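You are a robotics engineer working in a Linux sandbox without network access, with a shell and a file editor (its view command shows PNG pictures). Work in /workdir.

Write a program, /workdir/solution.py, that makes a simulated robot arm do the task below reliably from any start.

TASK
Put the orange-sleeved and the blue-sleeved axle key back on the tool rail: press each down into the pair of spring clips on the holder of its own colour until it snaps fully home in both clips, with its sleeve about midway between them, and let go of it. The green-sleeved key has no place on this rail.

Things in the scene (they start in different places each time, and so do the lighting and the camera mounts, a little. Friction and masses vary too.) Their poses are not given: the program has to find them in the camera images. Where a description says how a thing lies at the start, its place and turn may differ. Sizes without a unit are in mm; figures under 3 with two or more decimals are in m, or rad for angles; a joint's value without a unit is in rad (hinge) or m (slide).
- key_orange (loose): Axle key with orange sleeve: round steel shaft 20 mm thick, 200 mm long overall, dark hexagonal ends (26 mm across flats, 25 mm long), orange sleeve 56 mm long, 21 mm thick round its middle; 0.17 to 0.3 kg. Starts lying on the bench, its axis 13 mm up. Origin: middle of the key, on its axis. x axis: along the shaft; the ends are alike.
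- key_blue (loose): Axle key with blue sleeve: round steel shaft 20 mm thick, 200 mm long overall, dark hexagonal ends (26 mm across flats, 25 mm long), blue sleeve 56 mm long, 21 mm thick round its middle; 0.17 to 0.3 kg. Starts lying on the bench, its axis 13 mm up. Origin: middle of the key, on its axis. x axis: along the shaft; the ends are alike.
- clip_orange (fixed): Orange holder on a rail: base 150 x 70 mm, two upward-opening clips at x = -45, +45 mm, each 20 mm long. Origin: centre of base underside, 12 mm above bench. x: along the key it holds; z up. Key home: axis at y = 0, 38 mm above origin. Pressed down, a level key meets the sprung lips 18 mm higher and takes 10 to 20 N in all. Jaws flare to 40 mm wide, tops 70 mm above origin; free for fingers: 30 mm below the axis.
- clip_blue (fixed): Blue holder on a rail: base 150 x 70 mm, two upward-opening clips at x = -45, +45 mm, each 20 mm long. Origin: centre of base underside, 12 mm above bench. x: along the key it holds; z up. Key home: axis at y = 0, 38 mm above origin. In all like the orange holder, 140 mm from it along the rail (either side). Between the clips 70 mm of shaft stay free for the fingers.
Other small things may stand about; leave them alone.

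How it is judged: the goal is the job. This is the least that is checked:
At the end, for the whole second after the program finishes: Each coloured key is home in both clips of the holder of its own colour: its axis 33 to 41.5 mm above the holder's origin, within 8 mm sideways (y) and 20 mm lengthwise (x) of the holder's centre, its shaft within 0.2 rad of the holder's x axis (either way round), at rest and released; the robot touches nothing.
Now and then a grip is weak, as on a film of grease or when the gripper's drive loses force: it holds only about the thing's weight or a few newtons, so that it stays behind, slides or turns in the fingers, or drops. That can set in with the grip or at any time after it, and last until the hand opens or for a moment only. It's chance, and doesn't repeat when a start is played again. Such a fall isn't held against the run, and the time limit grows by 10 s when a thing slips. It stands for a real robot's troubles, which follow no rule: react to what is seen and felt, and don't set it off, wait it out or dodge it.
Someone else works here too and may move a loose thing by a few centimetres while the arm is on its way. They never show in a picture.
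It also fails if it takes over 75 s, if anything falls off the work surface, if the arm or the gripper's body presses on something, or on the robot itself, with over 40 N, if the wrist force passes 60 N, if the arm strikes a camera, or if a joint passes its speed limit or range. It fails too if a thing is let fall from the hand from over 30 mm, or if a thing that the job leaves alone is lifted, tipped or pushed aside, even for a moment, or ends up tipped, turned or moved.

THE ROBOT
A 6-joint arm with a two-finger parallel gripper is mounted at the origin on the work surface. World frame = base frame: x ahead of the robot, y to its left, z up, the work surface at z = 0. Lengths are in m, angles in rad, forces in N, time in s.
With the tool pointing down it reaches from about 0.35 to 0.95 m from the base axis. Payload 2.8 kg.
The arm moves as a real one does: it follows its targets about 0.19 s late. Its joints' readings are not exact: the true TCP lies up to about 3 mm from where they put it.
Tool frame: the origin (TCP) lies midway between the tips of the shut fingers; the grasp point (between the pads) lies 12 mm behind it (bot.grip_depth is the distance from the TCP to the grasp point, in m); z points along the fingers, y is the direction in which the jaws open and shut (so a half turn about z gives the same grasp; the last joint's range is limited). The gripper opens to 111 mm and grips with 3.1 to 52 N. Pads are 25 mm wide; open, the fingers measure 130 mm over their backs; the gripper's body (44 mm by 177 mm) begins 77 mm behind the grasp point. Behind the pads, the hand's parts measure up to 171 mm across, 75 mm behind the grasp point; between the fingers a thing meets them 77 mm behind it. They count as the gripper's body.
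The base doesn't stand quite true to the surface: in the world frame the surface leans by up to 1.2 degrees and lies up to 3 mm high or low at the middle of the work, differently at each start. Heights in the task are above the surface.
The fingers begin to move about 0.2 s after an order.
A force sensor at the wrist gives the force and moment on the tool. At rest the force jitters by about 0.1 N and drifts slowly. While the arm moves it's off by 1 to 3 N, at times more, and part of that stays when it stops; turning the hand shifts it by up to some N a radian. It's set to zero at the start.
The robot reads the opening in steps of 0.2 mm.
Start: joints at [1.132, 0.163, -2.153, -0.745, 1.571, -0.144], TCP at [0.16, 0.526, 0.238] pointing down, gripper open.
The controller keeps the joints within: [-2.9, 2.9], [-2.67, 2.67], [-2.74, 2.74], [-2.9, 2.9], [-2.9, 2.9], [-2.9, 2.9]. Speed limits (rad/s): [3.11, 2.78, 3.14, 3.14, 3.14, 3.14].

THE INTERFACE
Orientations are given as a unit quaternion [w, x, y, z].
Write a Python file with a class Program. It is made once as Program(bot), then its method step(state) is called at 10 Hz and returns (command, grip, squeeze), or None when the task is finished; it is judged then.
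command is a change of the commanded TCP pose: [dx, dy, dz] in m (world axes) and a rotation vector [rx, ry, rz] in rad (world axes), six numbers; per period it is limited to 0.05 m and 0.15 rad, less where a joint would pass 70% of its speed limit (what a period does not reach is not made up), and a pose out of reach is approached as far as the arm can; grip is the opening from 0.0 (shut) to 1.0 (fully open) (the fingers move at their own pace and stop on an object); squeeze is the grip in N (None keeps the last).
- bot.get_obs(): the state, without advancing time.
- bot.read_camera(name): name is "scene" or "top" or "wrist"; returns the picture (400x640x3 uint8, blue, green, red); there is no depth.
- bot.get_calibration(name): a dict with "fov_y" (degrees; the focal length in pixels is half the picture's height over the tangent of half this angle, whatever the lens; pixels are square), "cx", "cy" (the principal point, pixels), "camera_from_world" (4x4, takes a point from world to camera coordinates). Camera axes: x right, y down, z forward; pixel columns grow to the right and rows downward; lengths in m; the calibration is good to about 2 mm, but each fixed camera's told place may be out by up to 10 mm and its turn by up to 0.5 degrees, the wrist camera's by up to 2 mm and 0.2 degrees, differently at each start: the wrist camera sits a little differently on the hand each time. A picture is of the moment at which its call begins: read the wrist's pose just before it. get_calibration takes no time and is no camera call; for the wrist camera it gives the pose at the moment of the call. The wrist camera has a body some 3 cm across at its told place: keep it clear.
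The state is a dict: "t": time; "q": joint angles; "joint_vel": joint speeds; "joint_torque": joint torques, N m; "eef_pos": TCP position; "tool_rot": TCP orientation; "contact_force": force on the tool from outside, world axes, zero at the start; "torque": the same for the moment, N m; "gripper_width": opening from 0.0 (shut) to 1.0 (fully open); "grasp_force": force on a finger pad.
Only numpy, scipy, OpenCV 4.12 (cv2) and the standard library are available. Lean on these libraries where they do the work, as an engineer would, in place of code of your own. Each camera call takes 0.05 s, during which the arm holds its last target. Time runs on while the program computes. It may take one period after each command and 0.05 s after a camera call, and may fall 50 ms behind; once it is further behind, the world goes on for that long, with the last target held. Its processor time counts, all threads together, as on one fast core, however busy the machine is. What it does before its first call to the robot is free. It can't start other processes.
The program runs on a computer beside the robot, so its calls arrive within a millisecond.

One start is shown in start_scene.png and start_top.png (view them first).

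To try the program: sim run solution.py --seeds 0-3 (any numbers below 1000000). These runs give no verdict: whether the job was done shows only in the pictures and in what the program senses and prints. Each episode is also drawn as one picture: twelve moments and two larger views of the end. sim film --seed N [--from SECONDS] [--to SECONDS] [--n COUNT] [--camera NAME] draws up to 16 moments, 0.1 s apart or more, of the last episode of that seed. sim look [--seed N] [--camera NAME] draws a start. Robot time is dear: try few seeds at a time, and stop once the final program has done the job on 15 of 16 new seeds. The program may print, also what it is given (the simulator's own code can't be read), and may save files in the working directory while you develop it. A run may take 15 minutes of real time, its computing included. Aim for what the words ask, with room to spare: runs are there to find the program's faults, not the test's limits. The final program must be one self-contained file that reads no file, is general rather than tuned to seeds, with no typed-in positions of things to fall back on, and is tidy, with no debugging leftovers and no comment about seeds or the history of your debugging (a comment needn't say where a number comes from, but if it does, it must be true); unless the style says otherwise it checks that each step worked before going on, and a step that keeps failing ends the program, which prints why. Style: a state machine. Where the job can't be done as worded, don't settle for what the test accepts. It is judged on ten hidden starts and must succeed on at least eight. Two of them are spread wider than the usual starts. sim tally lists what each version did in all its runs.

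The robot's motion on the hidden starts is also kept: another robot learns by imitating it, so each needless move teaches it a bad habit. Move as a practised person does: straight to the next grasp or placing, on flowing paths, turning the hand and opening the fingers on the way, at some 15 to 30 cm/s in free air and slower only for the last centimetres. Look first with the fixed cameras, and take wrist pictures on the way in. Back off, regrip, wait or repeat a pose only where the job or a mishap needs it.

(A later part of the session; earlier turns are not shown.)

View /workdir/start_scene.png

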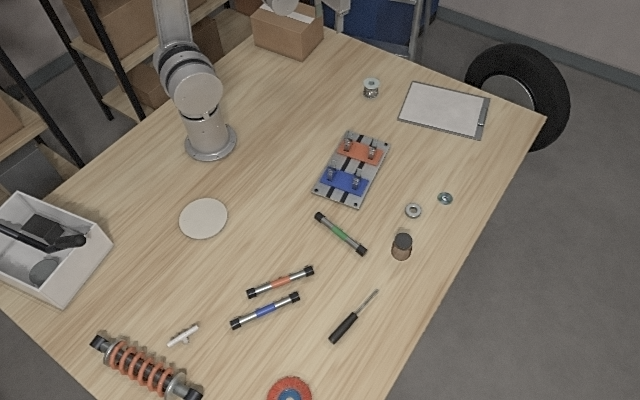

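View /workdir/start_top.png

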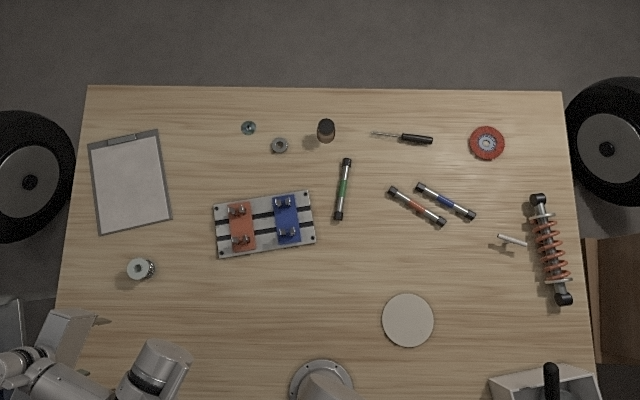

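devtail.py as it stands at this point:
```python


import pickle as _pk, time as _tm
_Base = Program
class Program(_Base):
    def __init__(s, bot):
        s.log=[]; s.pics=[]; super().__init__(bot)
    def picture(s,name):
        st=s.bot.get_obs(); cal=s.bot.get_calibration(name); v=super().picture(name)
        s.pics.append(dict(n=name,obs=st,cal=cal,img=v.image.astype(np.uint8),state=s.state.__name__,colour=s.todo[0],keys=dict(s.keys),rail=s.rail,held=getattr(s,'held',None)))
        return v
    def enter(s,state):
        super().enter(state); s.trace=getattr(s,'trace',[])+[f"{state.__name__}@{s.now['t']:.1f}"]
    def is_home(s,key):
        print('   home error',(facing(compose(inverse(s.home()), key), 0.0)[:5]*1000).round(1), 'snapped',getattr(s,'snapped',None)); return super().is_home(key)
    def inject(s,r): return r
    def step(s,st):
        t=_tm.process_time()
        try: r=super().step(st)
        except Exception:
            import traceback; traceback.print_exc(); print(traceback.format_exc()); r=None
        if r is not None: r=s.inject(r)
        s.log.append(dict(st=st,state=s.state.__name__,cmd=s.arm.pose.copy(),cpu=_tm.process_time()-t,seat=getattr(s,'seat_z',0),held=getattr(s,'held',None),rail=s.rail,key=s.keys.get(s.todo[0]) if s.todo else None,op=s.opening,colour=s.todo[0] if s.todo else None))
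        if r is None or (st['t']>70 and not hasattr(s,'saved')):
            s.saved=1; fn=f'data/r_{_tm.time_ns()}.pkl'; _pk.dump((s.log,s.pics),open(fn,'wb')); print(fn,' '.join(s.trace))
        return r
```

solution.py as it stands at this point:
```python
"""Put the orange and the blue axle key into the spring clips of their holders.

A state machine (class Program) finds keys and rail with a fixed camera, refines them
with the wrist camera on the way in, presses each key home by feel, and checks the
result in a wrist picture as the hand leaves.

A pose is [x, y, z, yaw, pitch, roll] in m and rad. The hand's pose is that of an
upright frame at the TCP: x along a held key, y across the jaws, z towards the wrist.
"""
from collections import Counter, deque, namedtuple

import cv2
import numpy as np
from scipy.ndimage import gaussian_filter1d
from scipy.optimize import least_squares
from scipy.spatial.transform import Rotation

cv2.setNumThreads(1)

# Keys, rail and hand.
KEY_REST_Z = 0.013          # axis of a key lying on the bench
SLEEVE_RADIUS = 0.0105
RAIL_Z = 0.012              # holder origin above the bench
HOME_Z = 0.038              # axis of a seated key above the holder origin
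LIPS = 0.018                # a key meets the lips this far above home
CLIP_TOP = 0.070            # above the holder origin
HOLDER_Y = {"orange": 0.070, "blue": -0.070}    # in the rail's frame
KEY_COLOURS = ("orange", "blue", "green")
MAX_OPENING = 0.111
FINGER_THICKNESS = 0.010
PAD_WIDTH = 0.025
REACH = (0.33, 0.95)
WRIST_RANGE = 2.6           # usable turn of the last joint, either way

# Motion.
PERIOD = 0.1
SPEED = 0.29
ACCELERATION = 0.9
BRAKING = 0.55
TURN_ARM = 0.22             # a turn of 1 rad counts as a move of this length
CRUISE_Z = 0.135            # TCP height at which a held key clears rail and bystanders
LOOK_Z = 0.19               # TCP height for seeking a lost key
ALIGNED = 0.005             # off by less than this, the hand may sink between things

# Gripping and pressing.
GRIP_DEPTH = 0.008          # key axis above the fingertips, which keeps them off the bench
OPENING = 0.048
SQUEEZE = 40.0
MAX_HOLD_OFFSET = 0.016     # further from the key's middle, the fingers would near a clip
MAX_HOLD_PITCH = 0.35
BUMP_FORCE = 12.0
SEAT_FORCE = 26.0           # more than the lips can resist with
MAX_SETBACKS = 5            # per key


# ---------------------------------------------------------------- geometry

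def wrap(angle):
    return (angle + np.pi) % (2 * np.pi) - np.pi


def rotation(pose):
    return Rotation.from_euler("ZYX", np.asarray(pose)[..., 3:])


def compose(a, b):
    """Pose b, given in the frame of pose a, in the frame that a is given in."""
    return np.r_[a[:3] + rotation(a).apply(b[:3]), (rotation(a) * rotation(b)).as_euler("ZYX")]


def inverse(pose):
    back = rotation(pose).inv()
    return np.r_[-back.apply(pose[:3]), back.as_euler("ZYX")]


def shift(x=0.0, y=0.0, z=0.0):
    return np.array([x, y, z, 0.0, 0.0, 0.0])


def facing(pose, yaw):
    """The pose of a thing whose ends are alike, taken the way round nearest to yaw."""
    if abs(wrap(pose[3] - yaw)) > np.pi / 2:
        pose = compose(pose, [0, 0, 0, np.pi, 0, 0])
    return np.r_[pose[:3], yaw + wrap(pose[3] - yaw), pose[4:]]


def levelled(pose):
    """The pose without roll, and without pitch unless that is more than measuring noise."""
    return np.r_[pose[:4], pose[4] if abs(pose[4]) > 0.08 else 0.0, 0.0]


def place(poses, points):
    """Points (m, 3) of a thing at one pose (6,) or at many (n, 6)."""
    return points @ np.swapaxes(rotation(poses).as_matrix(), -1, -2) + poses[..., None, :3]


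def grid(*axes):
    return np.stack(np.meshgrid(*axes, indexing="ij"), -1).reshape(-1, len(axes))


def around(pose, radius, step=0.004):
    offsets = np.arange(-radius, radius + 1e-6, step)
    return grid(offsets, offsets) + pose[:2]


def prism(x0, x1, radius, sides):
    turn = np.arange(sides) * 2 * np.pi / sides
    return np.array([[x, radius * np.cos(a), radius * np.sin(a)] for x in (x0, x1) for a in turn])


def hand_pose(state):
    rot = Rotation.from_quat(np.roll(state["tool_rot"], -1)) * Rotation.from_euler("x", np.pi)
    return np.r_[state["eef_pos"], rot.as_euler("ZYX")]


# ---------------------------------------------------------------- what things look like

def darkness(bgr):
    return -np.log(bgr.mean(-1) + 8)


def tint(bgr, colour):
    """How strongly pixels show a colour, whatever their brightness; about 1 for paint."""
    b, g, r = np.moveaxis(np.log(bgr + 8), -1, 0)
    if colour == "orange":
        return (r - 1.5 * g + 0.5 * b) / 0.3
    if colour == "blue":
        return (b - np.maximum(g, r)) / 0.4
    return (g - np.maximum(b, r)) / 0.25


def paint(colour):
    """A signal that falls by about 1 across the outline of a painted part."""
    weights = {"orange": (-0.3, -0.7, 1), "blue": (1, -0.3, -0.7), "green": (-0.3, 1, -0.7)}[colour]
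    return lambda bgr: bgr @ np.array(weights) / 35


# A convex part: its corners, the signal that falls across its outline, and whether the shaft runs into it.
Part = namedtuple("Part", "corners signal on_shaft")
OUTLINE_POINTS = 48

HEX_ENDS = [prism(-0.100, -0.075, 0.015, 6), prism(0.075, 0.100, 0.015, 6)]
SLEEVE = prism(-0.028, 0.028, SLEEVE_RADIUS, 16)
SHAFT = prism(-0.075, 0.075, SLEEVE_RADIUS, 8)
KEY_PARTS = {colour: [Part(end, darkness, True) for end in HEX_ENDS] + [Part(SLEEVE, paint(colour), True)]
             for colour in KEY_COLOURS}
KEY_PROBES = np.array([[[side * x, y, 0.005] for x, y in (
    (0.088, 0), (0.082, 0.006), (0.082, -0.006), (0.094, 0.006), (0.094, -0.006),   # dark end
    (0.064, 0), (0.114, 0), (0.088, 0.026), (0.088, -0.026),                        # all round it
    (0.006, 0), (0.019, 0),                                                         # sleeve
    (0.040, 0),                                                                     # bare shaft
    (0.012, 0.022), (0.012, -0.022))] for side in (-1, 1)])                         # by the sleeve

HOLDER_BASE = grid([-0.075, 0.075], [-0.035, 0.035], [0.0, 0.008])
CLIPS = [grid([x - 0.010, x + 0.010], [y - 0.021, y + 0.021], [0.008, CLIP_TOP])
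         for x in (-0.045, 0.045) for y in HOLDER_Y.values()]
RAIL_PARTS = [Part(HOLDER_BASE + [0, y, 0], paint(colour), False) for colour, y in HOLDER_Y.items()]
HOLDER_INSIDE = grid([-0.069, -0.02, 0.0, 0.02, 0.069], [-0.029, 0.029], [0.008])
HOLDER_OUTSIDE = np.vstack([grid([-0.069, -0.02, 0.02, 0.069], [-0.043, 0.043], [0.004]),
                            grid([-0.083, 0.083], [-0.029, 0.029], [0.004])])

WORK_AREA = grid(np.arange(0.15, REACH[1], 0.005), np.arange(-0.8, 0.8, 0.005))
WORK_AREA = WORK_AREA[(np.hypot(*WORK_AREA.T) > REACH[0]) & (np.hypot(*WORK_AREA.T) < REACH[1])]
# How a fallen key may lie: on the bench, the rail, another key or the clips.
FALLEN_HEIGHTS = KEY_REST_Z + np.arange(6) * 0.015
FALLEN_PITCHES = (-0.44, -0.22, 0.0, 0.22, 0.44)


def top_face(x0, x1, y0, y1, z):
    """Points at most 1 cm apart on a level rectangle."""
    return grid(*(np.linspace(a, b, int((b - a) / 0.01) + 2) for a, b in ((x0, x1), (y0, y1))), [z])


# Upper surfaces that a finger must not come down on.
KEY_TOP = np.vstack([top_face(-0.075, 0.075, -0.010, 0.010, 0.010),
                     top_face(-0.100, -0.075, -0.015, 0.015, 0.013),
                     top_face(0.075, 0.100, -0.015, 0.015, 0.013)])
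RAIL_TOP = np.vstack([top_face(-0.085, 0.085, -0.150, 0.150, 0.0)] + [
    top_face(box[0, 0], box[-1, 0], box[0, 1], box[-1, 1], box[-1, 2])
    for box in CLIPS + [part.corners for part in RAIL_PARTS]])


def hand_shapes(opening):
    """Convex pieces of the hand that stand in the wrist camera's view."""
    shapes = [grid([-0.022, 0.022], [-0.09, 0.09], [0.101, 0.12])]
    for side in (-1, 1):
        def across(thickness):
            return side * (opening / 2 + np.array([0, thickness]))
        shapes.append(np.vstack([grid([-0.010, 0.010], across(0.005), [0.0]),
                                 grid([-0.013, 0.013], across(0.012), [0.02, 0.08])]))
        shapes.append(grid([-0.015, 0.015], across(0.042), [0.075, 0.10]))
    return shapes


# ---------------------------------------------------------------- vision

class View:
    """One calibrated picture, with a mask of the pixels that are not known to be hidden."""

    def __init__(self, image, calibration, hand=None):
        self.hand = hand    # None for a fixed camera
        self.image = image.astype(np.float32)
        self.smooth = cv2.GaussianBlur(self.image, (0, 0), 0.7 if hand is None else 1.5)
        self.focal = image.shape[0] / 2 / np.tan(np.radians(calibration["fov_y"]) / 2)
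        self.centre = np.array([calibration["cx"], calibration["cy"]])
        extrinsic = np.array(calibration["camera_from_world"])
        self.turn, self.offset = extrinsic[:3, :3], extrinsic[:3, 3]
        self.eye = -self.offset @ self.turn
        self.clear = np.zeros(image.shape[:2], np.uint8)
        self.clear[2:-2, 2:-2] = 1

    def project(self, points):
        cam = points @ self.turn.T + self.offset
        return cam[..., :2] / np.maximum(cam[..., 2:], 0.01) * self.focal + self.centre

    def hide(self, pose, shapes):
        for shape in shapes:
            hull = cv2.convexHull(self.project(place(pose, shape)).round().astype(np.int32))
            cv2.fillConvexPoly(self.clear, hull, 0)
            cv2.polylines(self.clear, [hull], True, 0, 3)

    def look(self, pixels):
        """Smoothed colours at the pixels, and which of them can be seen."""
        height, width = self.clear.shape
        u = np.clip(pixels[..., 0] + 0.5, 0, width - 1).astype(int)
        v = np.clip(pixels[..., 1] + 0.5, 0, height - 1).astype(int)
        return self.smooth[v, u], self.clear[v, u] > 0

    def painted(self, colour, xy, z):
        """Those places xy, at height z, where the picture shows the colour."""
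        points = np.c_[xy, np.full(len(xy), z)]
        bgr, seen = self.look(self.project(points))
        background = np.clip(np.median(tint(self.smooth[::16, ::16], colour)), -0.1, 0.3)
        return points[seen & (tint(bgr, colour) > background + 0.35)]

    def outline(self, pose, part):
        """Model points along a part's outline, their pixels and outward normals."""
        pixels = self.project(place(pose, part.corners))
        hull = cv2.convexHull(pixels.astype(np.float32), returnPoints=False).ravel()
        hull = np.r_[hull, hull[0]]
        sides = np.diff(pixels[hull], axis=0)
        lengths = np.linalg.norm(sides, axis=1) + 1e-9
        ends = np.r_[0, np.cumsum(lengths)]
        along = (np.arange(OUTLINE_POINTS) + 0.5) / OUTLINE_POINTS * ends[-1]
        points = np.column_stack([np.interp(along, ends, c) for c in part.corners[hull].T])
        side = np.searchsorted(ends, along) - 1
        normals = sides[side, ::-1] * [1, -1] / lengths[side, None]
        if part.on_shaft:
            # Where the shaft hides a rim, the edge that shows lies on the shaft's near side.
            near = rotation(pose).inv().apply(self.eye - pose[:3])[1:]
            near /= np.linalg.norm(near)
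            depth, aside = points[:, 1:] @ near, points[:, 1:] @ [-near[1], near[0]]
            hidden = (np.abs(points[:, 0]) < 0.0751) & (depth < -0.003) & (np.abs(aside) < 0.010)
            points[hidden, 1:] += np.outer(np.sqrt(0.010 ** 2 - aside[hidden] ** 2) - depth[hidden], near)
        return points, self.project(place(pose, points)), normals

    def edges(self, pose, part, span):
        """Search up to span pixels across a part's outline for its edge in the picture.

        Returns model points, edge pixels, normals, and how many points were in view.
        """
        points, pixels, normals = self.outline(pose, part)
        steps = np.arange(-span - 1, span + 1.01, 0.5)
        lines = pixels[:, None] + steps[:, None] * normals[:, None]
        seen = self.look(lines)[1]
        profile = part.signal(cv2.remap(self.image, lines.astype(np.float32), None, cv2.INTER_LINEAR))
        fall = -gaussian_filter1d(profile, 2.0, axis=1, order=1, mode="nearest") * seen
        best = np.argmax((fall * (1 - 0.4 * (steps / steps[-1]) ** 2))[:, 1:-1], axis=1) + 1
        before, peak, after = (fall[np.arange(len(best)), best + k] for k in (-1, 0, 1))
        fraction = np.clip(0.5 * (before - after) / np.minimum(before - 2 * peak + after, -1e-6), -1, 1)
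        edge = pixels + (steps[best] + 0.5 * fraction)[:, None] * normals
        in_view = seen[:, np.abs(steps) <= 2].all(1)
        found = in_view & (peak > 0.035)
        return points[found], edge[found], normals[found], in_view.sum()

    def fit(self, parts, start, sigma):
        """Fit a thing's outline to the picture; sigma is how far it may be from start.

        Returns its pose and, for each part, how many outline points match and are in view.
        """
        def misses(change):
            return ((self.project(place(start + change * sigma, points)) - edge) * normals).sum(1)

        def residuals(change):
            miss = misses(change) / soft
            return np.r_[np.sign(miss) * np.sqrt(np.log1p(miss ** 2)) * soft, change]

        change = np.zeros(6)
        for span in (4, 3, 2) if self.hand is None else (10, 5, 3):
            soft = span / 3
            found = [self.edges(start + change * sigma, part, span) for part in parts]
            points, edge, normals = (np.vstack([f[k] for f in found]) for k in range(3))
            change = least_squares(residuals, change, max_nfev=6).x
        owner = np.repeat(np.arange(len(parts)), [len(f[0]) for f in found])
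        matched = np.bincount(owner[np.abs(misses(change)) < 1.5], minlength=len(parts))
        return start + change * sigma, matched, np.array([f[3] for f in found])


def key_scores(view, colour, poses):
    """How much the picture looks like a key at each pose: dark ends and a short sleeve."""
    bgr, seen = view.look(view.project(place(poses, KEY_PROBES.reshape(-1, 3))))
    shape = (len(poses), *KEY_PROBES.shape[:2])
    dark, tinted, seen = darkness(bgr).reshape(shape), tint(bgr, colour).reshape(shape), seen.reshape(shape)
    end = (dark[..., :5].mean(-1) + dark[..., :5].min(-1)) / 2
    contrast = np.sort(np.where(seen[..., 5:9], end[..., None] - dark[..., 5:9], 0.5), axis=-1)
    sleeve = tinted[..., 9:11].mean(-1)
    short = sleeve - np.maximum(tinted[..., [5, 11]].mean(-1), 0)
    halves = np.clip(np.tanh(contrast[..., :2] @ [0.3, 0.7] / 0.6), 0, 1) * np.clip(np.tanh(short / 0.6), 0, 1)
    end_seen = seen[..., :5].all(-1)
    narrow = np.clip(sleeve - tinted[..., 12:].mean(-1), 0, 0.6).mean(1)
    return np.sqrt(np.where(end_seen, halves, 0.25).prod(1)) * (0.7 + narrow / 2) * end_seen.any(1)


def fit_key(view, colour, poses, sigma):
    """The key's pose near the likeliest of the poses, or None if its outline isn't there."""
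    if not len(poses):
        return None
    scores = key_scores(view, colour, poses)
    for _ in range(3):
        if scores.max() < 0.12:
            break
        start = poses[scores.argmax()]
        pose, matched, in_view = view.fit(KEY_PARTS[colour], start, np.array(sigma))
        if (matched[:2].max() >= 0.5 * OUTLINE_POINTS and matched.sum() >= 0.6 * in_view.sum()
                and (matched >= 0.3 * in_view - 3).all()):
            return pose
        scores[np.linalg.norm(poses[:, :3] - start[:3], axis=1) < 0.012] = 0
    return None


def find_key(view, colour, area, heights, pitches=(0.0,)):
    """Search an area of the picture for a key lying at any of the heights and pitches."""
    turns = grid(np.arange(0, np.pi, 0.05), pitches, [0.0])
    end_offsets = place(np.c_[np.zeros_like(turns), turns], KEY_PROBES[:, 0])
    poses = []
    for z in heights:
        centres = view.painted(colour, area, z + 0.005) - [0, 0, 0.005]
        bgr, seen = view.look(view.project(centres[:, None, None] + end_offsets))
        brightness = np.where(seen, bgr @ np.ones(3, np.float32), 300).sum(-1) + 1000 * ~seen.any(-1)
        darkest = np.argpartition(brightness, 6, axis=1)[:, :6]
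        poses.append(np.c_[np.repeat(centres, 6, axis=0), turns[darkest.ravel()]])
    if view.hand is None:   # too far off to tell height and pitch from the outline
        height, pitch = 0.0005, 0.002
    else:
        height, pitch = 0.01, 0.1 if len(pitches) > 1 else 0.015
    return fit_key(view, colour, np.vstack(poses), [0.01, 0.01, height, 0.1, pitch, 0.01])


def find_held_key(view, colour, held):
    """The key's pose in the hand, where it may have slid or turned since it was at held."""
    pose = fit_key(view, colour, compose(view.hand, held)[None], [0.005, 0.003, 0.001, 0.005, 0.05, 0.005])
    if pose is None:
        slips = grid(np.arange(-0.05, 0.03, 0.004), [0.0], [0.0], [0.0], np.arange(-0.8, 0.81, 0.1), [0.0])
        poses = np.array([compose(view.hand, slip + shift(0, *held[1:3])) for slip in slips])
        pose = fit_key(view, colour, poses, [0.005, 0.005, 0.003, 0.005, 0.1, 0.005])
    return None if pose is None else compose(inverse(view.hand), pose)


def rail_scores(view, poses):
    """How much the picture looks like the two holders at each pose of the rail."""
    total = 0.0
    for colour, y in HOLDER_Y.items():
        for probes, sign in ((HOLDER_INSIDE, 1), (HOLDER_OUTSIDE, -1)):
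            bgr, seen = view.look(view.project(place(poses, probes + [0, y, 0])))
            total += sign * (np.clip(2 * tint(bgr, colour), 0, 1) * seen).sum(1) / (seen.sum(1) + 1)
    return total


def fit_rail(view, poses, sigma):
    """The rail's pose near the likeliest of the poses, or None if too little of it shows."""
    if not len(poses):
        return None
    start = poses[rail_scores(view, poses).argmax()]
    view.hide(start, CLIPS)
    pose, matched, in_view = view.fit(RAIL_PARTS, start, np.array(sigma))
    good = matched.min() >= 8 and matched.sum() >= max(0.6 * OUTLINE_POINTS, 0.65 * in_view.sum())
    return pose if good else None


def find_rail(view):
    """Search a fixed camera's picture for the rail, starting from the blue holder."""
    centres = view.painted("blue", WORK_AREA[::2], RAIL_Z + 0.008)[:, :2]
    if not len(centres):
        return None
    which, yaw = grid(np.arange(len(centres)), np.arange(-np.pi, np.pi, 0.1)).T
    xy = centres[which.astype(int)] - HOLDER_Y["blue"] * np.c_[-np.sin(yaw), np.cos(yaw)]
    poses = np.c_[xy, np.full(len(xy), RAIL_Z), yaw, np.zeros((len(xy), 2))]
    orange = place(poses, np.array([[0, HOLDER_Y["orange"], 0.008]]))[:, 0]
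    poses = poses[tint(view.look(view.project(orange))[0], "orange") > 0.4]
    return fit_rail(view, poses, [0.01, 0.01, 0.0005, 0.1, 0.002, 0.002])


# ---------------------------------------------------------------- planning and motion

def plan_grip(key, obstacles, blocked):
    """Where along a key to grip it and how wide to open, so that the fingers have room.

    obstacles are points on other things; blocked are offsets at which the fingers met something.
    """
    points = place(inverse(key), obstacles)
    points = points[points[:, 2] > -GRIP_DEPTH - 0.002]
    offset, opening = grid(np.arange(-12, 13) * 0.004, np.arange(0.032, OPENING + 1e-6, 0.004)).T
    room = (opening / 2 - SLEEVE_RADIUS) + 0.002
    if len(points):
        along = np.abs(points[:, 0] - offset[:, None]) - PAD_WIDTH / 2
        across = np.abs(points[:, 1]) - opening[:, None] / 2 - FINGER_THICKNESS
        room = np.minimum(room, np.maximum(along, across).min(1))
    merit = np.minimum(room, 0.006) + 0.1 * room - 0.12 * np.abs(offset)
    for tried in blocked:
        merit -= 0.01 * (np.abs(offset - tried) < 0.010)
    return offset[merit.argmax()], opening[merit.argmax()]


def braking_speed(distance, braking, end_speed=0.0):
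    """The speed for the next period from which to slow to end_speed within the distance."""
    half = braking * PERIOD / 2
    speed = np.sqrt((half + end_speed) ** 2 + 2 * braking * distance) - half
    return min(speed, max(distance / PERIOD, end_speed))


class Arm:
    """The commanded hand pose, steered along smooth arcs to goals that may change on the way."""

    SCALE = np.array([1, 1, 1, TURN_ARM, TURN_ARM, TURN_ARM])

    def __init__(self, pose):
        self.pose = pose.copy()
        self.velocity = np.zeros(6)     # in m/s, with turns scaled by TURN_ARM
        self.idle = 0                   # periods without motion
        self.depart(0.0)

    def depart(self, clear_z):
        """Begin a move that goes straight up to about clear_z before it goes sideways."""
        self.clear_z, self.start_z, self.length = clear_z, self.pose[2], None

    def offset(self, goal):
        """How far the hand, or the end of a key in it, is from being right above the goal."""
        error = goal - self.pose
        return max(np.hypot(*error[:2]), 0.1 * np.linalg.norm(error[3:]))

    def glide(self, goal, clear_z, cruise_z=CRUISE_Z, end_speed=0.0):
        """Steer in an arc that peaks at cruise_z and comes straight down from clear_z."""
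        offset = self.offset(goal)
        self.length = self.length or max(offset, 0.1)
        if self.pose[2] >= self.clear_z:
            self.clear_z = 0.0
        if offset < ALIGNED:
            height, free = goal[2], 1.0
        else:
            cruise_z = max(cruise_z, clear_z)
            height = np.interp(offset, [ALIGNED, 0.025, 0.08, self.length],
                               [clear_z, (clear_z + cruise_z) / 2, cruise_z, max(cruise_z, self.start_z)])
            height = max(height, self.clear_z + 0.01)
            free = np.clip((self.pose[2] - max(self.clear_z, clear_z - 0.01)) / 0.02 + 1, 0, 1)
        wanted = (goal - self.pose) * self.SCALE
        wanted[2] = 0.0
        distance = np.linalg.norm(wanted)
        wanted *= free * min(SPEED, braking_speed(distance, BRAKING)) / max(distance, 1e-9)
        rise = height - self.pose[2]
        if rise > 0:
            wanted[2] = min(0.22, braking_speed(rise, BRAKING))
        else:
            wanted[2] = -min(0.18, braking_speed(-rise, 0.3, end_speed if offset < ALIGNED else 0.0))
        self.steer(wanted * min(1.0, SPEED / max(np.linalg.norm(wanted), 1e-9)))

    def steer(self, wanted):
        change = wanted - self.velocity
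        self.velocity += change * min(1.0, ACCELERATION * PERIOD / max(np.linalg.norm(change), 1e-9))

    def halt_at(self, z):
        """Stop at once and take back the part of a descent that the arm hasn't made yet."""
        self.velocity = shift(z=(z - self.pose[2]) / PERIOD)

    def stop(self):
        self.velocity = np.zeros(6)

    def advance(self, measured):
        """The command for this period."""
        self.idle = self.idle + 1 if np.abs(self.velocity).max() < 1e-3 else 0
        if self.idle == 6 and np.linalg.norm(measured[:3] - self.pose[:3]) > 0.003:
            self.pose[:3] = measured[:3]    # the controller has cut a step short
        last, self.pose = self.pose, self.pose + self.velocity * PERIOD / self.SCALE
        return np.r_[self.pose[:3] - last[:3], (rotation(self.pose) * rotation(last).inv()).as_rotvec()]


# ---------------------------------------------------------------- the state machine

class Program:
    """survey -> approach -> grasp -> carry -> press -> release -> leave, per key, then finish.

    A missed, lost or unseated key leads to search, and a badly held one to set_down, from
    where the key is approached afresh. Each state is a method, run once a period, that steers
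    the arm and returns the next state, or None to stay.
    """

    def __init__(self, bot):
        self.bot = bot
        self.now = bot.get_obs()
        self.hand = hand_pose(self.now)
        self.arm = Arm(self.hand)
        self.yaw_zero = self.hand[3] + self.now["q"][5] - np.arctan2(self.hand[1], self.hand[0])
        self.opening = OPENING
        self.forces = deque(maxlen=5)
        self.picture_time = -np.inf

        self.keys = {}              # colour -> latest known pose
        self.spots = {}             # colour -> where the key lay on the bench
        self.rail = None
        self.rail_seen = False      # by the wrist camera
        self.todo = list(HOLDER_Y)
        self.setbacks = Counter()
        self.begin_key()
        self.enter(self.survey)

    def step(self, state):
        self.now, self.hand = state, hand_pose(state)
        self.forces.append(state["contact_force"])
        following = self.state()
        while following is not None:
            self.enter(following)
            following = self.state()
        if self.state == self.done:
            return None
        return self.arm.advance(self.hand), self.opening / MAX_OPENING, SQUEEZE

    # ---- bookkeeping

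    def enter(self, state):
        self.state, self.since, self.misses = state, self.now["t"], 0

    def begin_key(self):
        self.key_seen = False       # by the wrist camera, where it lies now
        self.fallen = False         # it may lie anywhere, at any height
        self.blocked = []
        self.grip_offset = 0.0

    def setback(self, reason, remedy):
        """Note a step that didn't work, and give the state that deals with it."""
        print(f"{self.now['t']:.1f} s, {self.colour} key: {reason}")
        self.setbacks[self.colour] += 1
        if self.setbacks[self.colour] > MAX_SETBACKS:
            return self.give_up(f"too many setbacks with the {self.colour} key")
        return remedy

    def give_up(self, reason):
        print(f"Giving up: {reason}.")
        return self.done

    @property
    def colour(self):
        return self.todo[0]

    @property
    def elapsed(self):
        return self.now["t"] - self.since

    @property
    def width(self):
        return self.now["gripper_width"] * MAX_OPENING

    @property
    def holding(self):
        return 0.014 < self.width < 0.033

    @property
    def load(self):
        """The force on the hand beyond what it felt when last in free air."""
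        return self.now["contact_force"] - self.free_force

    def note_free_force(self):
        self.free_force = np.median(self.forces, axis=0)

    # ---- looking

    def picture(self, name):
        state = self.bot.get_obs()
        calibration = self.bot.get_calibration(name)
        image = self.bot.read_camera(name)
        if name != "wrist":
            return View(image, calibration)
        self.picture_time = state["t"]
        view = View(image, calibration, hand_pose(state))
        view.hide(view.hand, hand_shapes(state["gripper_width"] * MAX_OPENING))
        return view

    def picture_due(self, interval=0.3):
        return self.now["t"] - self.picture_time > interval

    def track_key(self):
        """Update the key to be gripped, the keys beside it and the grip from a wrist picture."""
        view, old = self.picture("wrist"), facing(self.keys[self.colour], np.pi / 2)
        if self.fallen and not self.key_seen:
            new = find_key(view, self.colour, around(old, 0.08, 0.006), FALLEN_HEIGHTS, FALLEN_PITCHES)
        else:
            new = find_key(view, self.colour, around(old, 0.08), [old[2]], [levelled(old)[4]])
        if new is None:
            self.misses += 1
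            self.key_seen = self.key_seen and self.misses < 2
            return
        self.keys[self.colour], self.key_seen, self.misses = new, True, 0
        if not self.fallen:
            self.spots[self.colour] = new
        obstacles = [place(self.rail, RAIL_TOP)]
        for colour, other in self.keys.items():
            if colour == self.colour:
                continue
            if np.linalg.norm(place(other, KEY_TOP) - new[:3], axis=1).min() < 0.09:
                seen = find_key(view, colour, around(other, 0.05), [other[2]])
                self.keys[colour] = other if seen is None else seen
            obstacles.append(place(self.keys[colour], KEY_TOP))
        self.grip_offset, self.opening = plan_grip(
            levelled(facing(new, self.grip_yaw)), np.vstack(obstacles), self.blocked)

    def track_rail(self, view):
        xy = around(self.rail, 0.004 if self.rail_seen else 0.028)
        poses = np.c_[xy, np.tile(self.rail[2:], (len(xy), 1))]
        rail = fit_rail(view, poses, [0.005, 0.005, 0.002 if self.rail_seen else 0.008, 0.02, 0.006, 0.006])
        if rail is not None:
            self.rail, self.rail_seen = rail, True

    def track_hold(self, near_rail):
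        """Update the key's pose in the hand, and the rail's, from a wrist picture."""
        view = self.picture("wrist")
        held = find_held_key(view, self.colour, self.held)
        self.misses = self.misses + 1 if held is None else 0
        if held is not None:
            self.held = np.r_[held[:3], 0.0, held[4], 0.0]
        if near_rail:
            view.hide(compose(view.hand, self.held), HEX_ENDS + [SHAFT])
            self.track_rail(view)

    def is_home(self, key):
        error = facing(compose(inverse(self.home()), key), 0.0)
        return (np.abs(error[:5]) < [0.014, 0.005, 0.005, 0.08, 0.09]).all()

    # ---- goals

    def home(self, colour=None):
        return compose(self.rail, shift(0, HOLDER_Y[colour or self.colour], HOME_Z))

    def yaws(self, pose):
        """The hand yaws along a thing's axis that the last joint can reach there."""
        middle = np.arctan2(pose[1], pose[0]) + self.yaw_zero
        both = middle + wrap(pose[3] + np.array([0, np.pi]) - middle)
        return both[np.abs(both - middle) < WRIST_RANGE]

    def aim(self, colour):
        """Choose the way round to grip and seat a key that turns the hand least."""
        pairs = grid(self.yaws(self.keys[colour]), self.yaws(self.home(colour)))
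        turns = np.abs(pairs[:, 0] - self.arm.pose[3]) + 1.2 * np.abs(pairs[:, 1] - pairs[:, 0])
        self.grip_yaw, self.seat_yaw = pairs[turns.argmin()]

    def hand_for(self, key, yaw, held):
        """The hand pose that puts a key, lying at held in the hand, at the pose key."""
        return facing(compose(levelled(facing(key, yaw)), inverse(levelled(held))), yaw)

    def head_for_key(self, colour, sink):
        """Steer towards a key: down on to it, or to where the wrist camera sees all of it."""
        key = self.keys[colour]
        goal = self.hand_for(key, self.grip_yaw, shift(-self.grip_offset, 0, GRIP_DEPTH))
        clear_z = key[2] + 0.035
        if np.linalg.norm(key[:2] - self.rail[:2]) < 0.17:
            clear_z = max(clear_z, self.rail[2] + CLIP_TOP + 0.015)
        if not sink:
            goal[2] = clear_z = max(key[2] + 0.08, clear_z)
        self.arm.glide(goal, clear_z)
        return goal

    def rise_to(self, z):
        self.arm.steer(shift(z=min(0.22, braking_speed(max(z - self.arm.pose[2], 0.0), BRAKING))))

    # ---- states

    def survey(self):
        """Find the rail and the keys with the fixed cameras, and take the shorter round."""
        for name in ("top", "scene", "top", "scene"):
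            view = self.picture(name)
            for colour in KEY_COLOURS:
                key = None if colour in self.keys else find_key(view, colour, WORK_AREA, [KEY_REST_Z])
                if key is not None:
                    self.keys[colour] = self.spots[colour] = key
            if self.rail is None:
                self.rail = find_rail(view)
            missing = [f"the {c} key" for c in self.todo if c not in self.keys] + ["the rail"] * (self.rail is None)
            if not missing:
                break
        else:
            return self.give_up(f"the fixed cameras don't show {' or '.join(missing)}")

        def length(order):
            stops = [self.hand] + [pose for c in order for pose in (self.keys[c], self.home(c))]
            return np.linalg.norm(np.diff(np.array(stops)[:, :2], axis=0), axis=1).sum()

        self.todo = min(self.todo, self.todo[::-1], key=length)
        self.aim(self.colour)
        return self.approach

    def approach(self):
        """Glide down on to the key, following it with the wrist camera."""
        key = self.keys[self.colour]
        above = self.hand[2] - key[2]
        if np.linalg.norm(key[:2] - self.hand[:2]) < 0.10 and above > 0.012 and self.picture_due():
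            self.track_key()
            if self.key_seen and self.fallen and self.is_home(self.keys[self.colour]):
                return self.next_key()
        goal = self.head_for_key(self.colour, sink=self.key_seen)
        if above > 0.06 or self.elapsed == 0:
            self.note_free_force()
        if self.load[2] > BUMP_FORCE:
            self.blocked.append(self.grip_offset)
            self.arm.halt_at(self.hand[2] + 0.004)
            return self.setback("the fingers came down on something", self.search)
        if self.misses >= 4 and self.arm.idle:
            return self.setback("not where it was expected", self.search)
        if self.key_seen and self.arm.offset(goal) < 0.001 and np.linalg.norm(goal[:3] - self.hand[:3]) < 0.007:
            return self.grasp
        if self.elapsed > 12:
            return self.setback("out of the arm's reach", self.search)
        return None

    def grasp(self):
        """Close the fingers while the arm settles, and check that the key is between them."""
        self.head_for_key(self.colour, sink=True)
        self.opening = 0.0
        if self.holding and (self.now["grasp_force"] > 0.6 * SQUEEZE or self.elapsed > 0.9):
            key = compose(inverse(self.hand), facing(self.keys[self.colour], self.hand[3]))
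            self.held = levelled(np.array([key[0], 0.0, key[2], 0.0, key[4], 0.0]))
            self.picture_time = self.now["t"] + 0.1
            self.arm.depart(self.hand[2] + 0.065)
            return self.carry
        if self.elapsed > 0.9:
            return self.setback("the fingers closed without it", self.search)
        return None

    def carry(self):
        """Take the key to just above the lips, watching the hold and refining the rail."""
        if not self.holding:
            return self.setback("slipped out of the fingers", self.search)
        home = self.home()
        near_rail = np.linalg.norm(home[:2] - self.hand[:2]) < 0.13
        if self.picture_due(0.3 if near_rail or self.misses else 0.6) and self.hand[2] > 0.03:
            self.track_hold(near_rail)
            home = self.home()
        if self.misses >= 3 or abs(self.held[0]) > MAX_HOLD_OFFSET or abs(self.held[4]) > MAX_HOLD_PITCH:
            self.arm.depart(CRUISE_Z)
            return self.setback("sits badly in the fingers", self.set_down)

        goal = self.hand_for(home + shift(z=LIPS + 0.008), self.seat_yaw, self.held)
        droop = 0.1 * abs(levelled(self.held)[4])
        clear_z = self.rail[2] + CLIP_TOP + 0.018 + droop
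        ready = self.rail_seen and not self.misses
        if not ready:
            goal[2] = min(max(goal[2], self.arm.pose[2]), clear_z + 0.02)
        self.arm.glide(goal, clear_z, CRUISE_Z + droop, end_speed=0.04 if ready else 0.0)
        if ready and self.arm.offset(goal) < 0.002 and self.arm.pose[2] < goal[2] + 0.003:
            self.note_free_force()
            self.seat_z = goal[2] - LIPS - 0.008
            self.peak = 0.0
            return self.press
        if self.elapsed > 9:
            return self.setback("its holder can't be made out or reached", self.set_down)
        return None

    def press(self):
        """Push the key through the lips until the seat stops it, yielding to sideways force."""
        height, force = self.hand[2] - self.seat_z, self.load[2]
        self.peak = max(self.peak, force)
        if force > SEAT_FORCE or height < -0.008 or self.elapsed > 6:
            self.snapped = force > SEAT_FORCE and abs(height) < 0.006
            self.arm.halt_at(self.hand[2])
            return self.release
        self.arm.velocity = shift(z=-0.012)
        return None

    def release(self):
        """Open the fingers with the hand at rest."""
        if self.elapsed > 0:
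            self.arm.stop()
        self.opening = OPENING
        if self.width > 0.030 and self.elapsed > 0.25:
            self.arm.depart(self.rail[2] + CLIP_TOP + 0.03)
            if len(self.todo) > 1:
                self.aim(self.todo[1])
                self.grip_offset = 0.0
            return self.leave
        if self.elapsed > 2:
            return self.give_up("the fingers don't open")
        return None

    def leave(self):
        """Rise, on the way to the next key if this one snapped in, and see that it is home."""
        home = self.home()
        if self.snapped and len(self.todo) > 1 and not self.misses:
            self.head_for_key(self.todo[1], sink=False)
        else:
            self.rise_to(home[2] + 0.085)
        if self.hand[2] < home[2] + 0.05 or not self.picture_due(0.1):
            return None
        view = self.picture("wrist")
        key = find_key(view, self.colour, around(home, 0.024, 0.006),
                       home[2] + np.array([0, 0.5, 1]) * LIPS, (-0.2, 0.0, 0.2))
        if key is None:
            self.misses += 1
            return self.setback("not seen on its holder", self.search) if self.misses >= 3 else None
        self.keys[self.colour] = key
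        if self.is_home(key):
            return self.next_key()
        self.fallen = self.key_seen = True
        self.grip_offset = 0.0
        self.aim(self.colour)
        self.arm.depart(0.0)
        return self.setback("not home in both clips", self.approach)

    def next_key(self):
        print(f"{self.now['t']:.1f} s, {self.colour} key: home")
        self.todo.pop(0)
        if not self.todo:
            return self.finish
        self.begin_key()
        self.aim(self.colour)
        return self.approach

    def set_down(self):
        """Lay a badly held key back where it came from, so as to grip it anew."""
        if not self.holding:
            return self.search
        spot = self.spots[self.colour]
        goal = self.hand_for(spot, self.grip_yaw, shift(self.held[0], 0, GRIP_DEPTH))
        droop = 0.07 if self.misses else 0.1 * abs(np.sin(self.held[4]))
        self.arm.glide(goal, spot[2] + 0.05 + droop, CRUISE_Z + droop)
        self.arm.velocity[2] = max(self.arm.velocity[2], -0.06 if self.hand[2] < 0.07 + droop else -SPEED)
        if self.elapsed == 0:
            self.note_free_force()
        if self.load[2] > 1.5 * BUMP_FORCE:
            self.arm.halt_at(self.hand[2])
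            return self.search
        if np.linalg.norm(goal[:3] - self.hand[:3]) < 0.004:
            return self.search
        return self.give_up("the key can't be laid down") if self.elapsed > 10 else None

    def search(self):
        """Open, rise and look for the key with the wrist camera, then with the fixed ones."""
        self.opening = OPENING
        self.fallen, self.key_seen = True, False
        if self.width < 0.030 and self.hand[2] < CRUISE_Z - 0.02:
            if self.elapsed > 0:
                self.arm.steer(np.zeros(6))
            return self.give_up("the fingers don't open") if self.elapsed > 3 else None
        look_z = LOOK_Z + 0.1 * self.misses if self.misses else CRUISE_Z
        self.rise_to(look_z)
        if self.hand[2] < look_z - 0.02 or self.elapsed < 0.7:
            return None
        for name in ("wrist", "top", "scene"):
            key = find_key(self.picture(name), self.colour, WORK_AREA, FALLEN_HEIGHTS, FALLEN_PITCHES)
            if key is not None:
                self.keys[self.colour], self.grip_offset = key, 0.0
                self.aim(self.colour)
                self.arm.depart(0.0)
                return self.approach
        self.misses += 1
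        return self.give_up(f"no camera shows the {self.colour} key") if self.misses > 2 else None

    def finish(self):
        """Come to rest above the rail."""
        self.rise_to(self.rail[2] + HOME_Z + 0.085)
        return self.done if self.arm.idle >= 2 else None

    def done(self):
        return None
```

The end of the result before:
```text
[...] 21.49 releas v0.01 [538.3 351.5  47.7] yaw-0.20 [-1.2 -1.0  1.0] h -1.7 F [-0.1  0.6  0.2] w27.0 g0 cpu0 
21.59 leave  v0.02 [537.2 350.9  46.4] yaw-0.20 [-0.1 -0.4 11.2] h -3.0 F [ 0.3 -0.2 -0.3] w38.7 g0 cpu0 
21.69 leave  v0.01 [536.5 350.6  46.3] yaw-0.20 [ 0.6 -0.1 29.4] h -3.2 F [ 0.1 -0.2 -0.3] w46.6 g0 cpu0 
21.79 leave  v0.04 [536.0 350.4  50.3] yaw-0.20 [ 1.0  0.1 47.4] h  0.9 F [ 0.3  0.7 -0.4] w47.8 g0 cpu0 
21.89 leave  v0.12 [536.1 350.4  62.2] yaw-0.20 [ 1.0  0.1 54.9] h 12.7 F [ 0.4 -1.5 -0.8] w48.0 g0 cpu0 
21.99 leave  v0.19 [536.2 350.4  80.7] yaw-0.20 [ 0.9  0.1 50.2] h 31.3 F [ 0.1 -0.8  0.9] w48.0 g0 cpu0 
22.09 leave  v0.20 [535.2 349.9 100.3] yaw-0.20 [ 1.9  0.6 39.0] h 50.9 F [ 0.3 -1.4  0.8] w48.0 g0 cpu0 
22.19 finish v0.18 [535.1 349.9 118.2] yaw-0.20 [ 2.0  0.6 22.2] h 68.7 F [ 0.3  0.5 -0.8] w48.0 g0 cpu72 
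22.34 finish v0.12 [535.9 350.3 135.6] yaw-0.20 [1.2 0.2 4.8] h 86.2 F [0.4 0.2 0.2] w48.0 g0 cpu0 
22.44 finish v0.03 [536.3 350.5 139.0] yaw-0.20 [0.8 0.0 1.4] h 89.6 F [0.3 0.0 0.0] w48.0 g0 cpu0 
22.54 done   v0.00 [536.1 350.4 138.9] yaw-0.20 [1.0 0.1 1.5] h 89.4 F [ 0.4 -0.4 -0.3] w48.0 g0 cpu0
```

View /workdir/pics/film_15_0.png

```bash
cd /workdir; cat > ed.py <<'E'
def sub(s,a,b):
    assert s.count(a)==1,(s.count(a),a); return s.replace(a,b)
def between(s,a,b,new):
    i=s.index(a); j=s.index(b,i); return s[:i]+new+s[j:]
E
python3 - <<'E'
from ed import *
s=open('solution.py').read()
s=between(s,"    def press(self):","    def release(self):",'''    def press(self):
        """Push the key down until the lips' resistance has come and gone and the seat is felt."""
        height, force = self.hand[2] - self.seat_z, self.load[2]
        seated = self.snapped and height < 0.005 and force > TOUCH_FORCE
        sliding = not self.snapped and height < 0.003 and force < 1.5 * TOUCH_FORCE
        self.peak = max(self.peak, force)
        self.snapped = self.snapped or (self.peak > TOUCH_FORCE and force < 0.25 * self.peak)
        if seated or sliding or force > MAX_PRESS_FORCE or height < -0.012 or self.elapsed > 5:
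            self.snapped = seated
            self.arm.halt_at(self.hand[2])
            return self.release
        self.arm.sink(0.032 if self.arm.pose[2] > self.seat_z + 0.007 else 0.014)
        return None

''')
s=sub(s,"SEAT_FORCE = 26.0           # more than the lips can resist with","TOUCH_FORCE = 6.0\nMAX_PRESS_FORCE = 27.0      # more than the lips can resist with")
s=sub(s,"            self.peak = 0.0\n","            self.peak, self.snapped = 0.0, False\n")
s=sub(s,"end_speed=0.04 if ready","end_speed=0.032 if ready")
s=sub(s,"    def stop(self):\n        self.velocity = np.zeros(6)\n","    def sink(self, speed):\n        self.velocity = shift(z=-speed)\n\n    def stop(self):\n        self.velocity = np.zeros(6)\n")
s=sub(s,"-min(0.18, braking_speed(-rise, 0.3,","-min(0.17, braking_speed(-rise, 0.25,")
s=sub(s,'''def find_key(view, colour, area, heights, pitches=(0.0,)):
    """Search an area of the picture for a key lying at any of the heights and pitches."""''','''def find_key(view, colour, area, heights, pitches=(0.0,), keep_height=False):
    """Search an area of the picture for a key lying at about any of the heights and pitches."""''')
s=sub(s,'''    if view.hand is None:   # too far off to tell height and pitch from the outline
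        height, pitch = 0.0005, 0.002''','''    if keep_height or view.hand is None:    # a fixed camera is too far off to tell height and pitch
        height, pitch = 0.0001, 0.001''')
s=sub(s,"[old[2]], [levelled(old)[4]])\n","[old[2]], [levelled(old)[4]],\n                           keep_height=self.key_seen and view.hand[2] < old[2] + 0.05)\n")
s=sub(s,"            self.held = np.r_[held[:3], 0.0, held[4], 0.0]\n","            self.held, self.jaw_y = np.r_[held[:3], 0.0, held[4], 0.0], held[1]\n")
s=sub(s,"        self.opening = OPENING\n        self.forces","        self.opening = OPENING\n        self.jaw_y = 0.0            # where the wrist camera sees the middle between the jaws\n        self.forces")
s=sub(s,"shift(-self.grip_offset, 0, GRIP_DEPTH)","shift(-self.grip_offset, self.jaw_y, GRIP_DEPTH)")
s=sub(s,"np.array([key[0], 0.0, key[2],","np.array([key[0], self.jaw_y, key[2],")
s=sub(s,"above > 0.012 and self.picture_due():","above > 0.02 and self.picture_due():")
s=sub(s,'''            self.arm.halt_at(self.hand[2])
            return self.search
        if np.linalg.norm(goal[:3] - self.hand[:3]) < 0.004:
            return self.search
        return self.give_up("the key can't be laid down") if self.elapsed > 10 else None
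''','''            self.arm.halt_at(self.hand[2])
            return self.let_go
        if np.linalg.norm(goal[:3] - self.hand[:3]) < 0.004:
            return self.let_go
        return self.give_up("the key can't be laid down") if self.elapsed > 10 else None

    def let_go(self):
        """Open the fingers on whatever they hold before the hand moves away."""
        if self.elapsed > 0:
            self.arm.stop()
        self.opening = min(max(OPENING, self.width + 0.01), MAX_OPENING) if self.elapsed == 0 else self.opening
        return self.search if self.elapsed > 0.45 else None
''')
s=sub(s,'''        self.opening = OPENING
        self.fallen, self.key_seen = True, False
        if self.width < 0.030 and self.hand[2] < CRUISE_Z - 0.02:
            if self.elapsed > 0:
                self.arm.steer(np.zeros(6))
            return self.give_up("the fingers don't open") if self.elapsed > 3 else None
''','''        self.opening = max(self.opening, OPENING) if self.hand[2] > 0.06 or not self.opening else self.opening
        self.fallen, self.key_seen = True, False
''')
s=sub(s,'"the fingers closed without it", self.search','"the fingers closed without it", self.let_go')
s=sub(s,'''            self.arm.halt_at(self.hand[2] + 0.004)
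            return self.setback("the fingers came down on something", self.search)''','''            self.arm.halt_at(self.hand[2] + 0.004)
            return self.setback("the fingers came down on something", self.back_off)''')
s=sub(s,'''    def search(self):''','''    def back_off(self):
        """Let the step that takes the fingers off an obstacle run its period."""
        if self.elapsed == 0:
            return None
        self.arm.stop()
        return self.search

    def search(self):''')
open('solution.py','w').write(s)
d=open('devtail.py').read()
d=sub(d,"    def inject","""    def track_key(s):
        old=s.keys[s.colour]; seen=s.key_seen; super().track_key(); new=s.keys[s.colour]; d=np.linalg.norm(new[:2]-old[:2])
        if d>(0.004 if seen else 0.022): print(f"   key jump {d*1e3:.0f} mm t={s.now['t']:.1f} z={s.hand[2]:.3f} seen={seen}")
        if s.misses: print(f"   miss t={s.now['t']:.1f} z={s.hand[2]:.3f} d={np.linalg.norm(old[:2]-s.hand[:2]):.3f}")
    def track_hold(s,n):
        super().track_hold(n)
        if s.misses: print(f"   hold miss t={s.now['t']:.1f}")
    def release(s):
        if s.elapsed==0: print(f"   seat h={(s.hand[2]-s.seat_z)*1e3:.1f} peak={s.peak:.0f} held={(s.held[[0,1,2,4]]*1e3).round(1)} F={s.load.round(0)}")
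        return super().release()
    def inject""")
open('devtail.py','w').write(d)
E
cat solution.py devtail.py > dev.py; sim run dev.py --seeds 1-4
```

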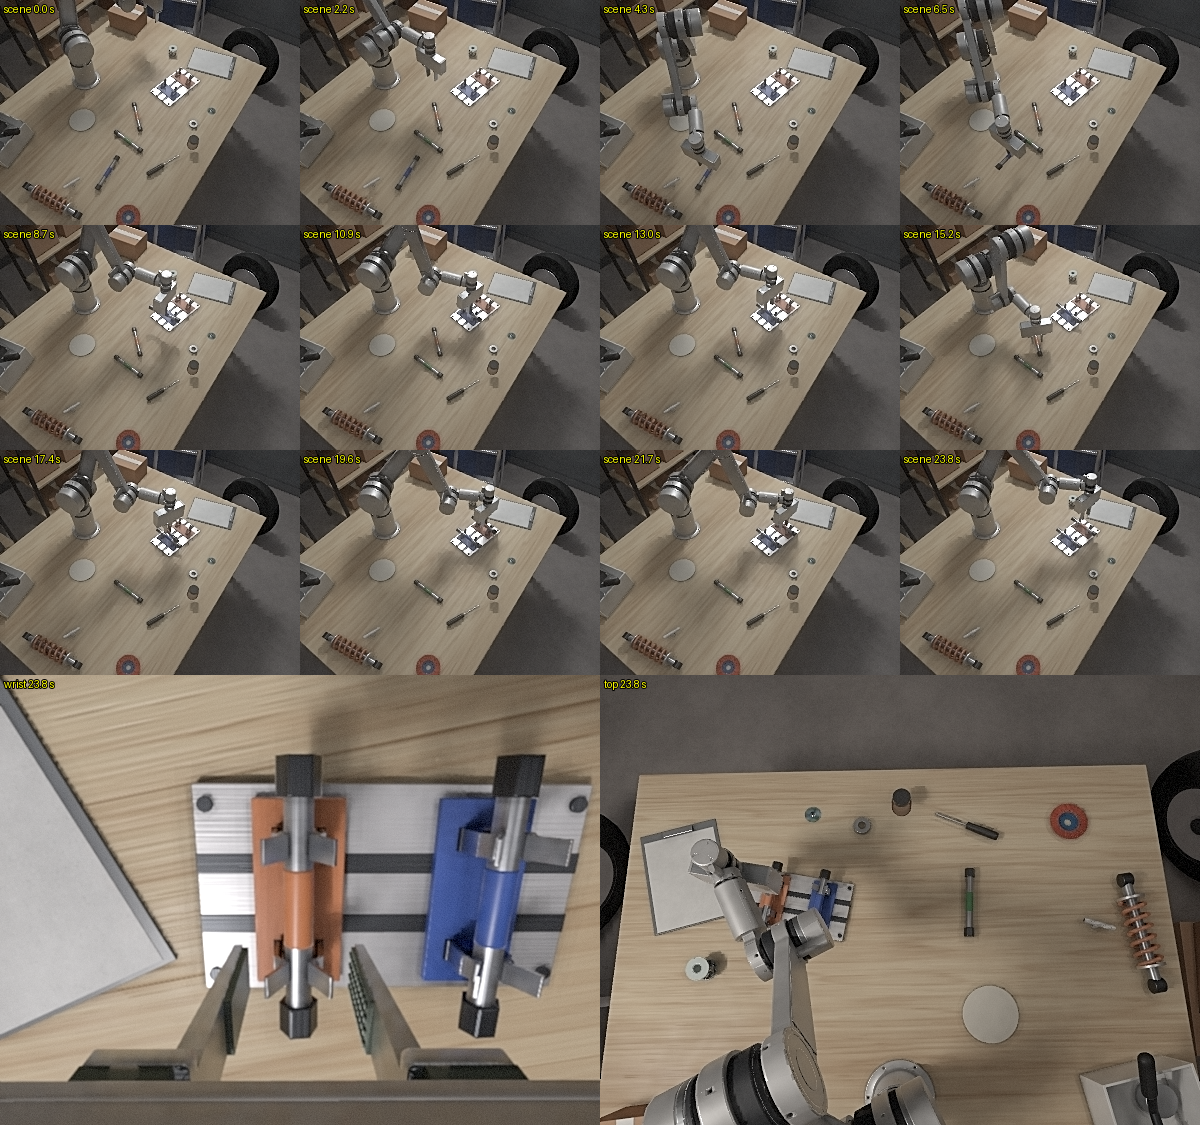

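```text
seed 1: ran (29.84 s, 5.04 s of it while the program computed)
  peaks (forces smoothed over 0.04 s; joint_speed as a share of its limit): {'wrist_N': 16.06, 'joint_speed': 0.39}
  printed:
       seat h=0.9 peak=15 held=[-0.7  2.8  6.9 43.4] F=[-6. -1. 14.]
       home error [ 1.6 -0.7  0.1  0.6 12.2] snapped True
    9.2 s, blue key: home
       seat h=-3.8 peak=17 held=[ 0.1  2.2  7.3 40.1] F=[-5. -1.  8.]
    18.9 s, orange key: not seen on its holder
       miss t=21.7 z=0.136 d=0.023
       miss t=22.1 z=0.130 d=0.013
       miss t=22.4 z=0.114 d=0.002
       miss t=22.8 z=0.109 d=0.002
    22.8 s, orange key: not where it was expected
       miss t=25.4 z=0.136 d=0.001
       miss t=25.8 z=0.125 d=0.003
       miss t=26.1 z=0.112 d=0.001
       miss t=26.4 z=0.109 d=0.001
    26.4 s, orange key: not where it was expected
       miss t=27.6 z=0.136 d=0.017
       miss t=28.0 z=0.130 d=0.002
       home error [ 0.8  0.4 -2.8 -2.5 14. ] snapped True
    28.4 s, orange key: home
    data/r_1799218270724441438.pkl survey@0.0 approach@0.0 grasp@4.3 carry@4.8 press@6.8 release@8.2 leave@8.6 approach@9.2 grasp@12.0 carry@12.5 press@16.0 release@17.6 leave@18.0 search@18.9 approach@19.6 search@22.8 approach@23.5 search@26.4 approach@27.2 finish@28.4 done@28.4
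seed 2: ran (24.95 s, 0.1 s of it while the program computed)
  peaks (forces smoothed over 0.04 s; joint_speed as a share of its limit): {'wrist_N': 33.39, 'joint_speed': 0.44}; upsets: ['key_orange was moved 19 mm at 14.9 s']
  printed:
    5.0 s, blue key: slipped out of the fingers
       home error [ 195.8 -185.   -41.2 -925.7    5. ] snapped None
       home error [ 195.5 -184.7  -41.3 -926.3   -3.3] snapped None
       home error [ 1.952e+02 -1.844e+02 -4.130e+01 -9.241e+02 -3.000e-01] snapped None
       seat h=-0.9 peak=18 held=[ 0.1  0.1  8.9 21.8] F=[-9. -2. 18.]
       home error [-0.4 -0.4 -1.  -2.5  9.4] snapped True
    13.4 s, blue key: home
       seat h=-2.3 peak=19 held=[-0.4  0.2  7.8 40. ] F=[-6. -1. 10.]
       home error [ 0.   0.9 -2.4  5.4  0.4] snapped True
    23.3 s, orange key: home
    data/r_1799218270707263795.pkl survey@0.0 approach@0.0 grasp@4.0 carry@4.5 search@5.0 approach@5.7 grasp@7.2 carry@7.7 press@10.9 release@12.4 leave@12.8 approach@13.4 grasp@16.6 carry@17.1 press@20.9 release@22.3 leave@22.7 finish@23.3 done@23.6
seed 3: ran (21.16 s, 0.16 s of it while the program computed)
  peaks (forces smoothed over 0.04 s; joint_speed as a share of its limit): {'wrist_N': 25.86, 'joint_speed': 0.32}; upsets: ['key_orange was moved 25 mm at 3.3 s']
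  printed:
       seat h=-0.7 peak=17 held=[-0.   0.7  7.8  7. ] F=[-9. -1. 17.]
       home error [ 0.7 -0.3 -1.5  3.5 -4.2] snapped True
    10.3 s, blue key: home
       key jump 31 mm t=11.6 z=0.141 seen=False
       seat h=-1.5 peak=19 held=[ 0.3  0.6 11.3  5.3] F=[-7. -1. 13.]
       home error [ 0.4  0.5 -2.6 -0.3 -4.3] snapped True
    19.5 s, orange key: home
    data/r_1799218241947549501.pkl survey@0.0 approach@0.0 grasp@4.8 carry@5.3 press@7.9 release@9.3 leave@9.7 approach@10.3 grasp@13.1 carry@13.6 press@17.0 release@18.5 leave@18.9 finish@19.5 done@19.9
seed 4: ran (24.36 s, 0.16 s of it while the program computed)
  peaks (forces smoothed over 0.04 s; joint_speed as a share of its limit): {'wrist_N': 24.04, 'joint_speed': 0.27}
  printed:
       miss t=4.4 z=0.040 d=0.002
       hold miss t=8.4
       seat h=0.0 peak=17 held=[-0.4  0.8  7.3 38.3] F=[-6. -8. 10.]
       home error [ 0.1 -0.1 -1.9  4.8 17.9] snapped True
    11.3 s, blue key: home
       seat h=-4.3 peak=17 held=[ 0.5  0.5  7.8 16.9] F=[-9. -2. 17.]
       home error [ 1.   0.9 -5.5  1.3  5.8] snapped True
    20.1 s, orange key: not home in both clips
       home error [ 0.9  0.9 -5.   2.7  2.8] snapped True
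       miss t=20.8 z=0.080 d=0.002
       home error [ 0.9  0.9 -5.   2.7  2.8] snapped True
       seat h=-5.1 peak=3 held=[-0.3  0.5  6.7  0. ] F=[ 2. -6.  3.]
       home error [ 0.9  1.  -4.9  2.2  2.8] snapped False
    22.7 s, orange key: home
    data/r_1799218248148284466.pkl survey@0.0 approach@0.0 grasp@4.7 carry@5.2 press@8.9 release@10.2 leave@10.6 approach@11.3 grasp@13.9 carry@14.4 press@17.5 release@19.1 leave@19.5 approach@20.1 grasp@21.2 carry@21.7 press@21.7 release@21.7 leave@22.1 finish@22.7 done@23.1
seed 1 drawn, picture: /workdir/pics/film_19_1.png
seed 2 drawn, picture: /workdir/pics/film_19_2.png
seed 3 drawn, picture: /workdir/pics/film_19_3.png
seed 4 drawn, picture: /workdir/pics/film_19_4.png
4 run
```

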